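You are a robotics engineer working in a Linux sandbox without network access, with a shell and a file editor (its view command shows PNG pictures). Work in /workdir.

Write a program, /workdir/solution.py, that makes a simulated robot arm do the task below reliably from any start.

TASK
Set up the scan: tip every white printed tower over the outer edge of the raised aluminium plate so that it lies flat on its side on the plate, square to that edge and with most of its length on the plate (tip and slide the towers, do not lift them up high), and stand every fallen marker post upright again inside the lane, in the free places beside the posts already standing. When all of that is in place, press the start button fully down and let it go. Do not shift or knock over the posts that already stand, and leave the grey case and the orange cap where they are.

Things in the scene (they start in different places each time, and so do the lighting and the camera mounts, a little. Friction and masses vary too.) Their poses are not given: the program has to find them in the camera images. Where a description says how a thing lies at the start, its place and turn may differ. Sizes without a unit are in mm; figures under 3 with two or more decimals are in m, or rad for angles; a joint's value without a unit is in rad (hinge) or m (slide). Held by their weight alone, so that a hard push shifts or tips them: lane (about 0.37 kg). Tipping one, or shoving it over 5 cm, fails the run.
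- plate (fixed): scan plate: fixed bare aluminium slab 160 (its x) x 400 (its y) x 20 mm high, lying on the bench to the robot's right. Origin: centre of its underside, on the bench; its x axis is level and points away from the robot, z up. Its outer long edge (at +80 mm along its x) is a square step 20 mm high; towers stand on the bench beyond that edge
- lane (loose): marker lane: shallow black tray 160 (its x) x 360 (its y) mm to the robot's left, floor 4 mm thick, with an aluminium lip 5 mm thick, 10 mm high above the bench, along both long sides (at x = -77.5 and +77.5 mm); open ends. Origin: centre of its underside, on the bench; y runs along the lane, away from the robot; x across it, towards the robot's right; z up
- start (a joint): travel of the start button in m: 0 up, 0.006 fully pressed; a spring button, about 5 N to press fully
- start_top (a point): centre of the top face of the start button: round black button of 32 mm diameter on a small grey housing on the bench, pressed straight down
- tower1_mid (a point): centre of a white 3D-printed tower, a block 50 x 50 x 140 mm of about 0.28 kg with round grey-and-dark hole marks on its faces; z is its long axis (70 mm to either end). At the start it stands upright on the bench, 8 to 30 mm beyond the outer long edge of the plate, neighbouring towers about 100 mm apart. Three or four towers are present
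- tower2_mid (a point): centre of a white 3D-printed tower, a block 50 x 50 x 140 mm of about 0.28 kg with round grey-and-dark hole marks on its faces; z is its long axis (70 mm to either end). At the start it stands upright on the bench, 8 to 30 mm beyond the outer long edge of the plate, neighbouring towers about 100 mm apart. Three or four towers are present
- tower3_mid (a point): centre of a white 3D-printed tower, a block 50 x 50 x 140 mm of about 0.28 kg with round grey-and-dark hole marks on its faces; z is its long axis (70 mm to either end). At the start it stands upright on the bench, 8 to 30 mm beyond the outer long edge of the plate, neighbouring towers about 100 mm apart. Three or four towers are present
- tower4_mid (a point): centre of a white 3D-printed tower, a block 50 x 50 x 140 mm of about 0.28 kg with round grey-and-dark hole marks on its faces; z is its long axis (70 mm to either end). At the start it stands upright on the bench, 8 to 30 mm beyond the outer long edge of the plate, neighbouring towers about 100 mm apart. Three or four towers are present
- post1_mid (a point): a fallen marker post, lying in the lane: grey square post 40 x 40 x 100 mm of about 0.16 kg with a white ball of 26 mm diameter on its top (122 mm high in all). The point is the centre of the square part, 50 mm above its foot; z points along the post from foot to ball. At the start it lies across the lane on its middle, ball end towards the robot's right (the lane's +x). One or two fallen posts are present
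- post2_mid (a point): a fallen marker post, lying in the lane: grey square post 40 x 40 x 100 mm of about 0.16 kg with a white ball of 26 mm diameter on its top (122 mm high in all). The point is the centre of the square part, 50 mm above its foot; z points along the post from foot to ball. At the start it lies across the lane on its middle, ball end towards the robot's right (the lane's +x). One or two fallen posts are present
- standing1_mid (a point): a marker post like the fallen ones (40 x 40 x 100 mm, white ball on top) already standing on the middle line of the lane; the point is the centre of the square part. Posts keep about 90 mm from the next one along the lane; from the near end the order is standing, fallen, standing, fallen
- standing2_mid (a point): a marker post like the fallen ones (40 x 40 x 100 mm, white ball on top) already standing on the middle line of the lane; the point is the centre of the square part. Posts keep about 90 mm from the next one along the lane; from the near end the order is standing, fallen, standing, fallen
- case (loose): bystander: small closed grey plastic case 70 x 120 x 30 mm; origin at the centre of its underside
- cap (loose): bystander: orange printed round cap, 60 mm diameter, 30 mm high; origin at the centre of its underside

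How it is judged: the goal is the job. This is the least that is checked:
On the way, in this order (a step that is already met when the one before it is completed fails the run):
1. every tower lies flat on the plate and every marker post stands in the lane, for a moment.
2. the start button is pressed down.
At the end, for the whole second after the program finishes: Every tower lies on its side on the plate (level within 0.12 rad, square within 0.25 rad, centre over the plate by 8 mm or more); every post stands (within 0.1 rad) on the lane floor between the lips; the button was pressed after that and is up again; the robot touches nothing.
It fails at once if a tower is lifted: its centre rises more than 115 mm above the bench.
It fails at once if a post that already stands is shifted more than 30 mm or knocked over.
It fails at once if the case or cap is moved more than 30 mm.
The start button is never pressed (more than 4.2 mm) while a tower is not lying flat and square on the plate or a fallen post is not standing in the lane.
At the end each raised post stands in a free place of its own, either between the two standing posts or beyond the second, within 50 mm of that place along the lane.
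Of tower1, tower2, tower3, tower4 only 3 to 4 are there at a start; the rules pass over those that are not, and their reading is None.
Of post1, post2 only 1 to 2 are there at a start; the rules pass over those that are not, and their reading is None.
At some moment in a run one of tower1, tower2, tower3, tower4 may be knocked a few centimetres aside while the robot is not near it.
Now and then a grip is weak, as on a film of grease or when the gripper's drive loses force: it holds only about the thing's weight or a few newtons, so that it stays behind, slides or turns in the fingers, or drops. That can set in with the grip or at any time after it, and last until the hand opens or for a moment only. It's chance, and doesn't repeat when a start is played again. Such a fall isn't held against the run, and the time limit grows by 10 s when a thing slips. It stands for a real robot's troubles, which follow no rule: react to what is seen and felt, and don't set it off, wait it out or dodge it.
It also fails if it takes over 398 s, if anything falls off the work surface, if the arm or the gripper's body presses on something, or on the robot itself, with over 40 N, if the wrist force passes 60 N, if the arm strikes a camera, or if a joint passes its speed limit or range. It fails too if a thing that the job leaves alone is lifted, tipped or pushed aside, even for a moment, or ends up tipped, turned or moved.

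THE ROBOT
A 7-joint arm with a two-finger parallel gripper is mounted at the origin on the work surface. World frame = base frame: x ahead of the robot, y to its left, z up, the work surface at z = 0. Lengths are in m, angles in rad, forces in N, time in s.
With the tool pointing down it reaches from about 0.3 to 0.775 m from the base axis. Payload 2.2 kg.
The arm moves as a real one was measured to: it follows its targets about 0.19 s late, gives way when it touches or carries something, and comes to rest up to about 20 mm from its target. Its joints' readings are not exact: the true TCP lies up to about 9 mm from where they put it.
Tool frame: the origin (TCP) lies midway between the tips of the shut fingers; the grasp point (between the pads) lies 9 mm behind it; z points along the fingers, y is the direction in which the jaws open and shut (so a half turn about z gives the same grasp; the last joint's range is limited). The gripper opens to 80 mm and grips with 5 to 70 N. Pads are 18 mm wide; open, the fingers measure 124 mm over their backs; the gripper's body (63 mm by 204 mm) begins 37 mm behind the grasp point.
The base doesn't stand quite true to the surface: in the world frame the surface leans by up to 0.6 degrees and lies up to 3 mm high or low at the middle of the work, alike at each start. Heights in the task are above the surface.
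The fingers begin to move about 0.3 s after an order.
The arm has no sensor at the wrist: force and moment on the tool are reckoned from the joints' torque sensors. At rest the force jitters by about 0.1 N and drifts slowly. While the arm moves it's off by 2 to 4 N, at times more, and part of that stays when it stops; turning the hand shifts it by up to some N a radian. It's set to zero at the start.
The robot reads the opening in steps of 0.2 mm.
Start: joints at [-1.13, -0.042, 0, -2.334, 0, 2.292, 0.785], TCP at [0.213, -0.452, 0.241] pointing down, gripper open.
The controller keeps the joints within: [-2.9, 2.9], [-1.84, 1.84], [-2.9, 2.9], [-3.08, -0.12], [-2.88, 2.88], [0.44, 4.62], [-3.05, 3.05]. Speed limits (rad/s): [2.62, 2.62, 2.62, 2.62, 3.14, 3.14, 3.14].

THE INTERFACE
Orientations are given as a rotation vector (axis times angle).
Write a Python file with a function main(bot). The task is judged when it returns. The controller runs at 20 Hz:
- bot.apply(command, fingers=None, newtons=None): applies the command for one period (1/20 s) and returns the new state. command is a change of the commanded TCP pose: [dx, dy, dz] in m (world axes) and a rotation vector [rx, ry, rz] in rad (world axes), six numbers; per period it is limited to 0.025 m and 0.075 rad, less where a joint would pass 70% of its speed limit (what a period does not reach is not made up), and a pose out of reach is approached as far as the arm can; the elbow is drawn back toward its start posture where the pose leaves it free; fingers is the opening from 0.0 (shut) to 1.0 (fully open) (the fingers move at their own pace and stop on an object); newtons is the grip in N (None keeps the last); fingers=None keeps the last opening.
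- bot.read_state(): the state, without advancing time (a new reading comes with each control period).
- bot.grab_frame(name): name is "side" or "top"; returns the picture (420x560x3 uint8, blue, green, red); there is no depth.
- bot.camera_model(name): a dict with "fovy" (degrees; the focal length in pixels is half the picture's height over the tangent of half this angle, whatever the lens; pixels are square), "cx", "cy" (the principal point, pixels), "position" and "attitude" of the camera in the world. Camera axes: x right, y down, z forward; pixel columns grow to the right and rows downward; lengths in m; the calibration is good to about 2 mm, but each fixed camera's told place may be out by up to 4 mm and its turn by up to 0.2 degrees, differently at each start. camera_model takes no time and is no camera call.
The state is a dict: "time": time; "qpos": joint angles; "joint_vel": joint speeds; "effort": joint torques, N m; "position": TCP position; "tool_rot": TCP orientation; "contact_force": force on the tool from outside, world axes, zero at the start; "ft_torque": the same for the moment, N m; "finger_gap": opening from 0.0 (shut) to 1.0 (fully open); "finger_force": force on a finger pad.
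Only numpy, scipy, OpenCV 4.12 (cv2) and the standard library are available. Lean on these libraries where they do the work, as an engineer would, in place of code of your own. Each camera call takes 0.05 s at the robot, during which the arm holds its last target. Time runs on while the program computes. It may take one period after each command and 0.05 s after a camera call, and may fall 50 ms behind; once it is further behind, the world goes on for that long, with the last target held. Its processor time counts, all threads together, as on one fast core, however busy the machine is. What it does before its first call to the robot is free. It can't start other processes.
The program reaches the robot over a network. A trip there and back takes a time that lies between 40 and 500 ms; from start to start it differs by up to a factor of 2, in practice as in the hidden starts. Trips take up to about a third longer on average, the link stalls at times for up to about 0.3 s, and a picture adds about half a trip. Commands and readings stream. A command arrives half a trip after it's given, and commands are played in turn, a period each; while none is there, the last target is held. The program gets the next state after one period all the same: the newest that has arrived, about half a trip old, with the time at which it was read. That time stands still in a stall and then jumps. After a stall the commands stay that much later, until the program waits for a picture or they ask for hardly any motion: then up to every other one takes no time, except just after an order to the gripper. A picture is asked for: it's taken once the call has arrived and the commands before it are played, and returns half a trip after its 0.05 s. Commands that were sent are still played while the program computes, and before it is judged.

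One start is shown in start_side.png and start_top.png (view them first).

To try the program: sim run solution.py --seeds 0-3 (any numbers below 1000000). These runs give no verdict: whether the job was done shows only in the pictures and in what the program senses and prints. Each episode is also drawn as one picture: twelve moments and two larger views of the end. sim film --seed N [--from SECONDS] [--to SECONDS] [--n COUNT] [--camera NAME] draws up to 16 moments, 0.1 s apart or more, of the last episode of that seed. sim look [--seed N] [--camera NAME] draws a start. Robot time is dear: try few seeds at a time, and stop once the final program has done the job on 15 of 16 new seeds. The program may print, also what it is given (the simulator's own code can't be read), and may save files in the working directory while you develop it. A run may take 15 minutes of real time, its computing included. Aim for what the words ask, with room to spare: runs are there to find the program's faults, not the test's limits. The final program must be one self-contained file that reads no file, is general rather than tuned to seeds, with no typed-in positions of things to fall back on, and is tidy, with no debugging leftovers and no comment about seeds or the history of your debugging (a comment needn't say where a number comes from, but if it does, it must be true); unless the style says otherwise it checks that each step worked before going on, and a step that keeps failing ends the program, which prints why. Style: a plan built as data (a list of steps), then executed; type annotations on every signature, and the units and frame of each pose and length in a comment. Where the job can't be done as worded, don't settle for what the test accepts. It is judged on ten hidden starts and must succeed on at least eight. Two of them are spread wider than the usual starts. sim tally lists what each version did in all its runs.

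View /workdir/start_side.png

View /workdir/start_top.png

```bash
cd /workdir; ls -la; sim --help; sim run --help; sim film --help; sim look --help; nproc; python3 -V
```

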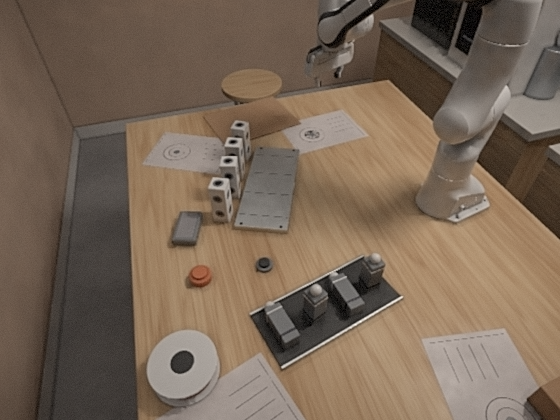

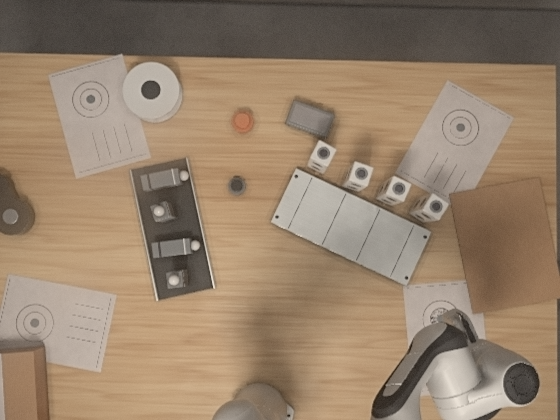

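```text
total 652
drwxr-xr-x  3 agent agent   4096 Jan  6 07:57 .
drwxr-xr-x 23 root  root    4096 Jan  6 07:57 ..
drwxr-xr-x  2 agent agent   4096 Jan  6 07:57 pics
-rw-r--r--  1 agent agent 341253 Jan  1  1970 start_side.png
-rw-r--r--  1 agent agent 309474 Jan  1  1970 start_top.png
usage: sim [-h] {run,look,film,tally} ...

positional arguments:
  {run,look,film,tally}

options:
  -h, --help            show this help message and exit
usage: sim run [-h] [--seeds SEEDS] [--film] program

positional arguments:
  program

options:
  -h, --help     show this help message and exit
  --seeds SEEDS
  --film
usage: sim film [-h] [--seed SEED] [--from START] [--to STOP] [--n N]
                [--camera CAMERA]

options:
  -h, --help       show this help message and exit
  --seed SEED
  --from START
  --to STOP
  --n N
  --camera CAMERA
usage: sim look [-h] [--seed SEED] [--camera CAMERA]

options:
  -h, --help       show this help message and exit
  --seed SEED
  --camera CAMERA
4
Python 3.13.15
```

```bash
cd /workdir; mkdir -p data; cat > grab.py <<'E'
import numpy as np, cv2, pickle, time, os, glob
def main(bot):
    s=bot.read_state(); print(s)
    d={'state':s}
    for n in('side','top'):
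        d[n+'_cam']=bot.camera_model(n); print(d[n+'_cam'])
        d[n]=[bot.grab_frame(n) for _ in range(3)]
        print(bot.read_state()['time'])
    k=len(glob.glob('/workdir/data/g*.pkl'))
    pickle.dump(d,open(f'/workdir/data/g{k}_{int(d["top_cam"]["position"][0]*1e6)}.pkl','wb'))
E
time sim run grab.py --seeds 0-1; ls data pics; sim look --seed 2; sim tally
```

```text
seed 0: ran (2.88 s)
  peaks (forces smoothed over 0.04 s; joint_speed as a share of its limit): {'wrist_N': 0.04, 'joint_speed': 0.0}
  printed:
    {'time': 0.0, 'qpos': array([-1.13011837e+00, -3.83697391e-02,  1.35157221e-04, -2.33364380e+00,
           -1.65582545e-05,  2.29237053e+00,  7.85434410e-01]), 'joint_vel': array([-0.00283857, -0.00067574, -0.00248259,  0.00046391,  0.00129244,
            0.00421805,  0.00052373]), 'effort': array([ 7.29470025e-02, -2.73201598e+01,  1.37634925e-01,  2.09192004e+01,
            4.58270366e-01,  2.36410026e+00,  2.00763871e-02]), 'position': array([ 0.21329861, -0.45212547,  0.23976346]), 'tool_rot': array([-2.65204274,  1.68124571,  0.00386503]), 'contact_force': array([0., 0., 0.]), 'ft_torque': array([-0.00326688, -0.00211314, -0.00491391]), 'finger_force': 0.0, 'finger_gap': 1.0012173913043478}
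    {'fovy': 56.246021927856596, 'cx': 277.08624737474946, 'cy': 204.85867712853965, 'position': array([0.74830185, 0.71451528, 0.87746734]), 'attitude': array([-0.33814013, -2.77977   ,  1.15191318])}
    0.7167
    {'fovy': 43.63593007920049, 'cx': 282.70397417872255, 'cy': 218.09154760290332, 'position': array([ 0.42827469, -0.06180018,  1.40818015]), 'attitude': array([-2.17719619,  2.18992098, -0.08653281])}
    1.5083
seed 1: ran (3.67 s)
  peaks (forces smoothed over 0.04 s; joint_speed as a share of its limit): {'wrist_N': 0.04, 'joint_speed': 0.0}
  printed:
    {'time': 0.0, 'qpos': array([-1.13009618e+00, -3.83494046e-02,  1.04213603e-04, -2.33366589e+00,
           -1.02903198e-05,  2.29242922e+00,  7.85390553e-01]), 'joint_vel': array([-0.00242658,  0.00037055,  0.00289257,  0.00290119,  0.00164609,
            0.00207952,  0.00133089]), 'effort': array([ 8.22959021e-02, -2.72505952e+01,  1.71077209e-01,  2.10020093e+01,
            5.20237711e-01,  2.39081798e+00,  1.89871911e-02]), 'position': array([ 0.21329617, -0.45212871,  0.23974893]), 'tool_rot': array([-2.65207191,  1.68120661,  0.00383845]), 'contact_force': array([0., 0., 0.]), 'ft_torque': array([ 0.0048491 , -0.01109451,  0.00328242]), 'finger_force': 0.0, 'finger_gap': 1.0012173913043478}
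    {'fovy': 56.246021927856596, 'cx': 277.08624737474946, 'cy': 204.85867712853965, 'position': array([0.74753782, 0.72940097, 0.89271549]), 'attitude': array([-0.40556275, -2.78880722,  1.15120961])}
    1.075
    {'fovy': 43.63593007920049, 'cx': 282.70397417872255, 'cy': 218.09154760290332, 'position': array([ 0.41248102, -0.05228599,  1.4315604 ]), 'attitude': array([-2.15661338,  2.2013597 , -0.09217276])}
    2.25
2 run
data:
g0_428274.pkl
g1_412481.pkl

pics:
picture: /workdir/pics/look_1.png
version 1, grab.py: 2 runs, on seeds 0-1; peak wrist force 0 N, highest fall 0 mm, largest shift of a thing to be left alone 0 mm
The program as it stands hasn't run.

real	0m3.657s
user	0m0.024s
sys	0m0.008s
```

```bash
cd /workdir; python3 -c "
import cv2,pickle,glob
print(cv2.imread('pics/look_1.png').shape)
for i,f in enumerate(sorted(glob.glob('data/g*.pkl'))):
    d=pickle.load(open(f,'rb'))
    for n in('top','side'):
        cv2.imwrite(f'pics/{n}{i}.png',cv2.resize(d[n][0],None,fx=3,fy=3,interpolation=cv2.INTER_CUBIC))
"; pip list 2>/dev/null
```

View /workdir/pics/look_1.png

View /workdir/pics/top0.png

View /workdir/pics/side0.png

```text
(420, 560, 3)
```

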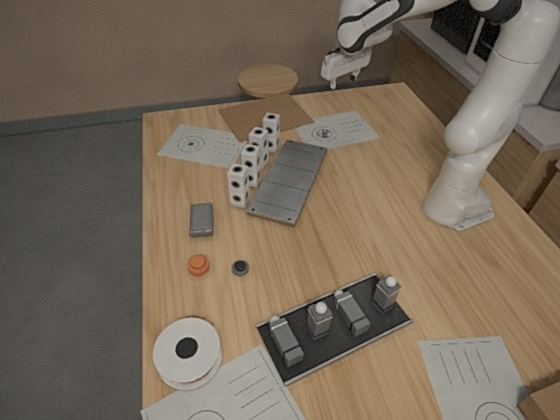

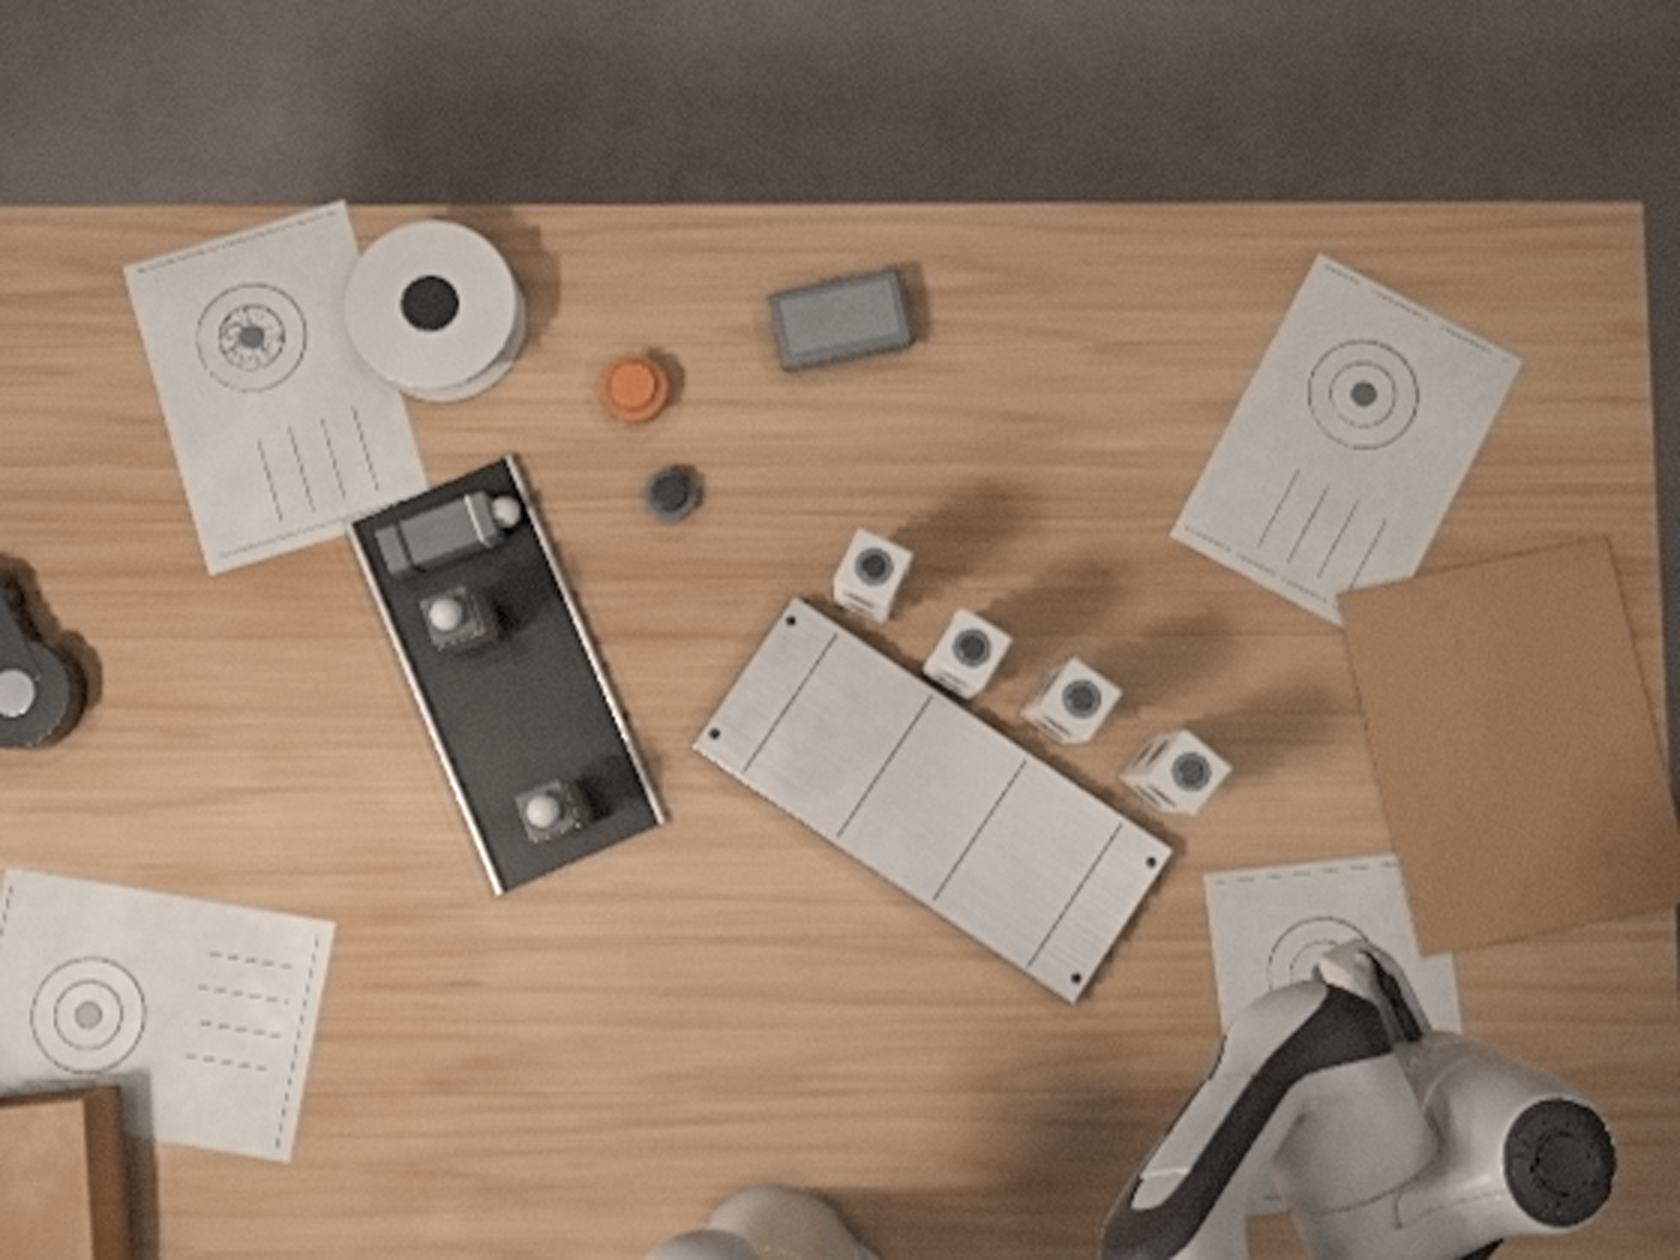

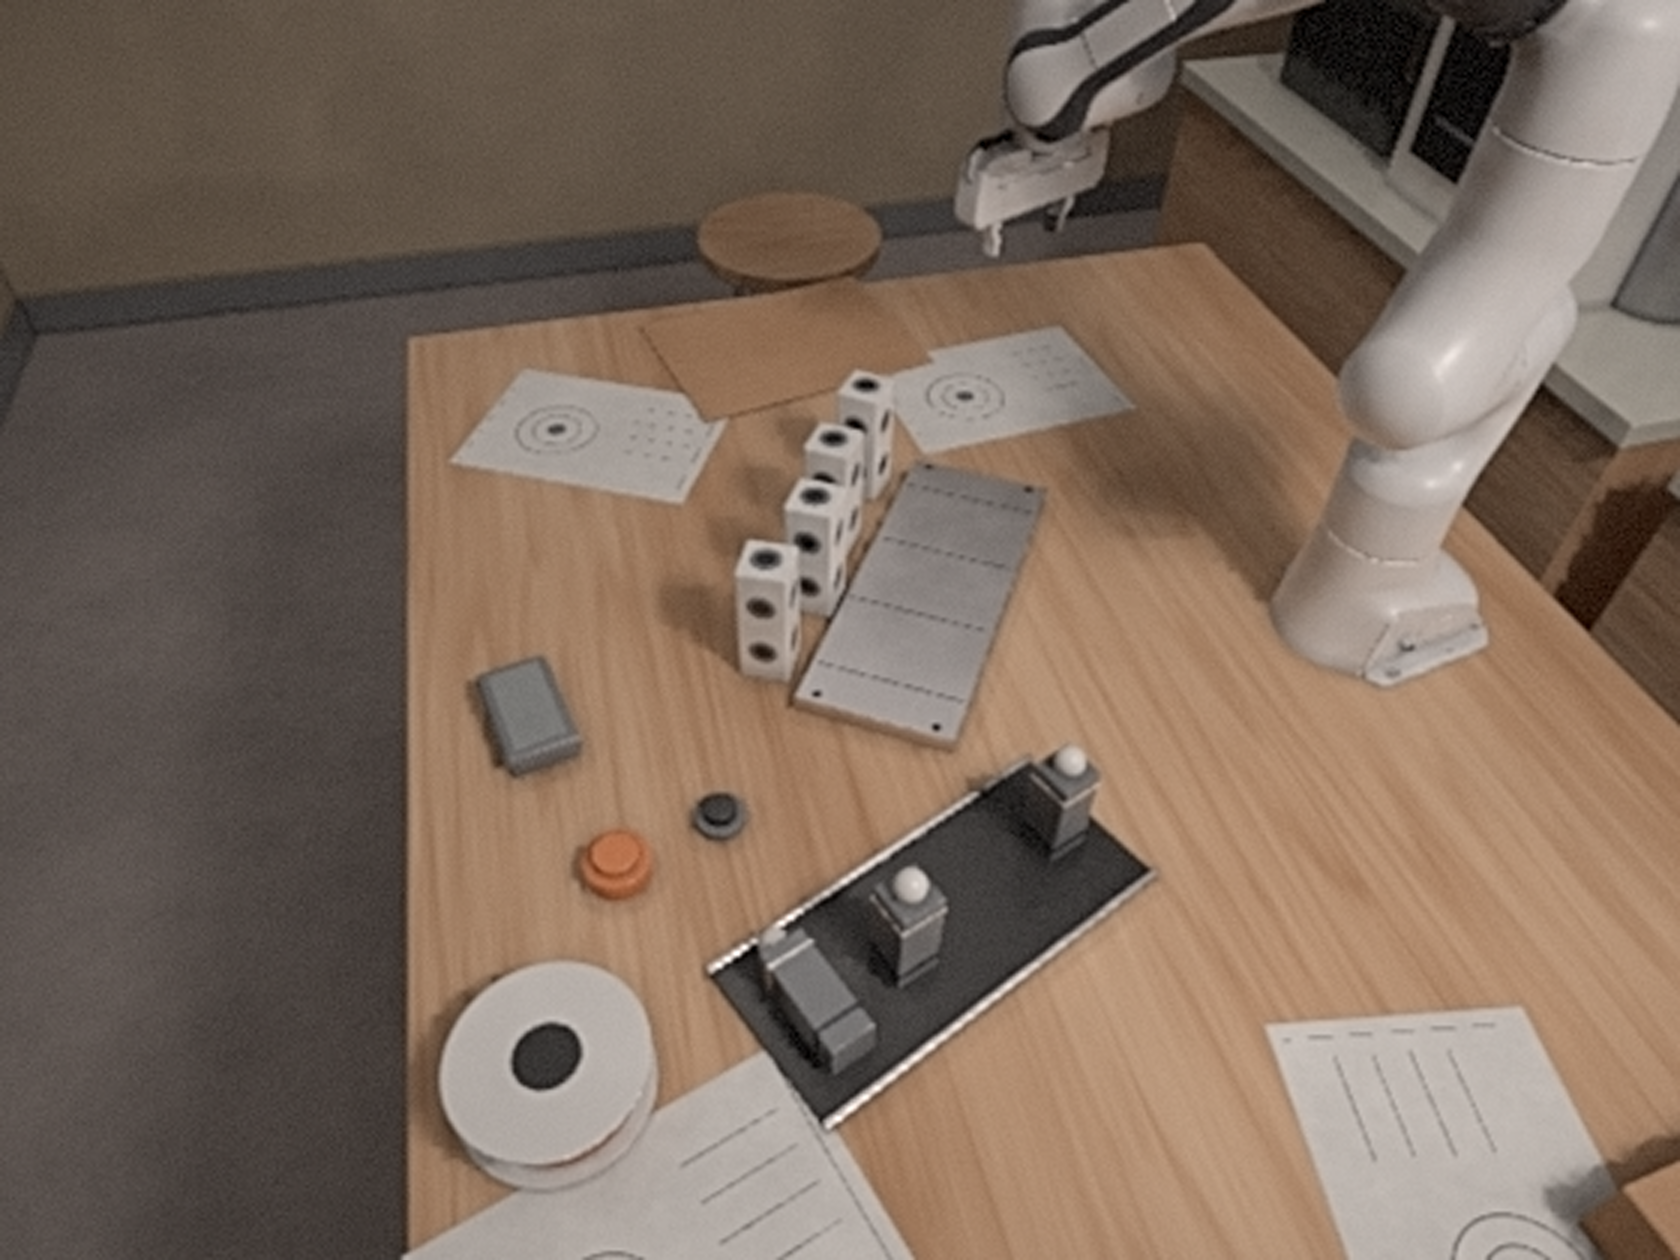

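```bash
cd /workdir; mkdir -p looks; for s in $(seq 0 23); do for c in top side; do p=$(sim look --seed $s --camera $c | sed 's/picture: //'); mv $p looks/${c}_$s.png; done; done; python3 -c "
import cv2,numpy as np
for k in range(2):
  im=[cv2.imread(f'looks/top_{s}.png') for s in range(12*k,12*k+12)]
  cv2.imwrite(f'pics/m{k}.png',np.vstack([np.hstack(im[i*3:i*3+3]) for i in range(4)]))
"
```

View /workdir/pics/m0.png

View /workdir/pics/m1.png

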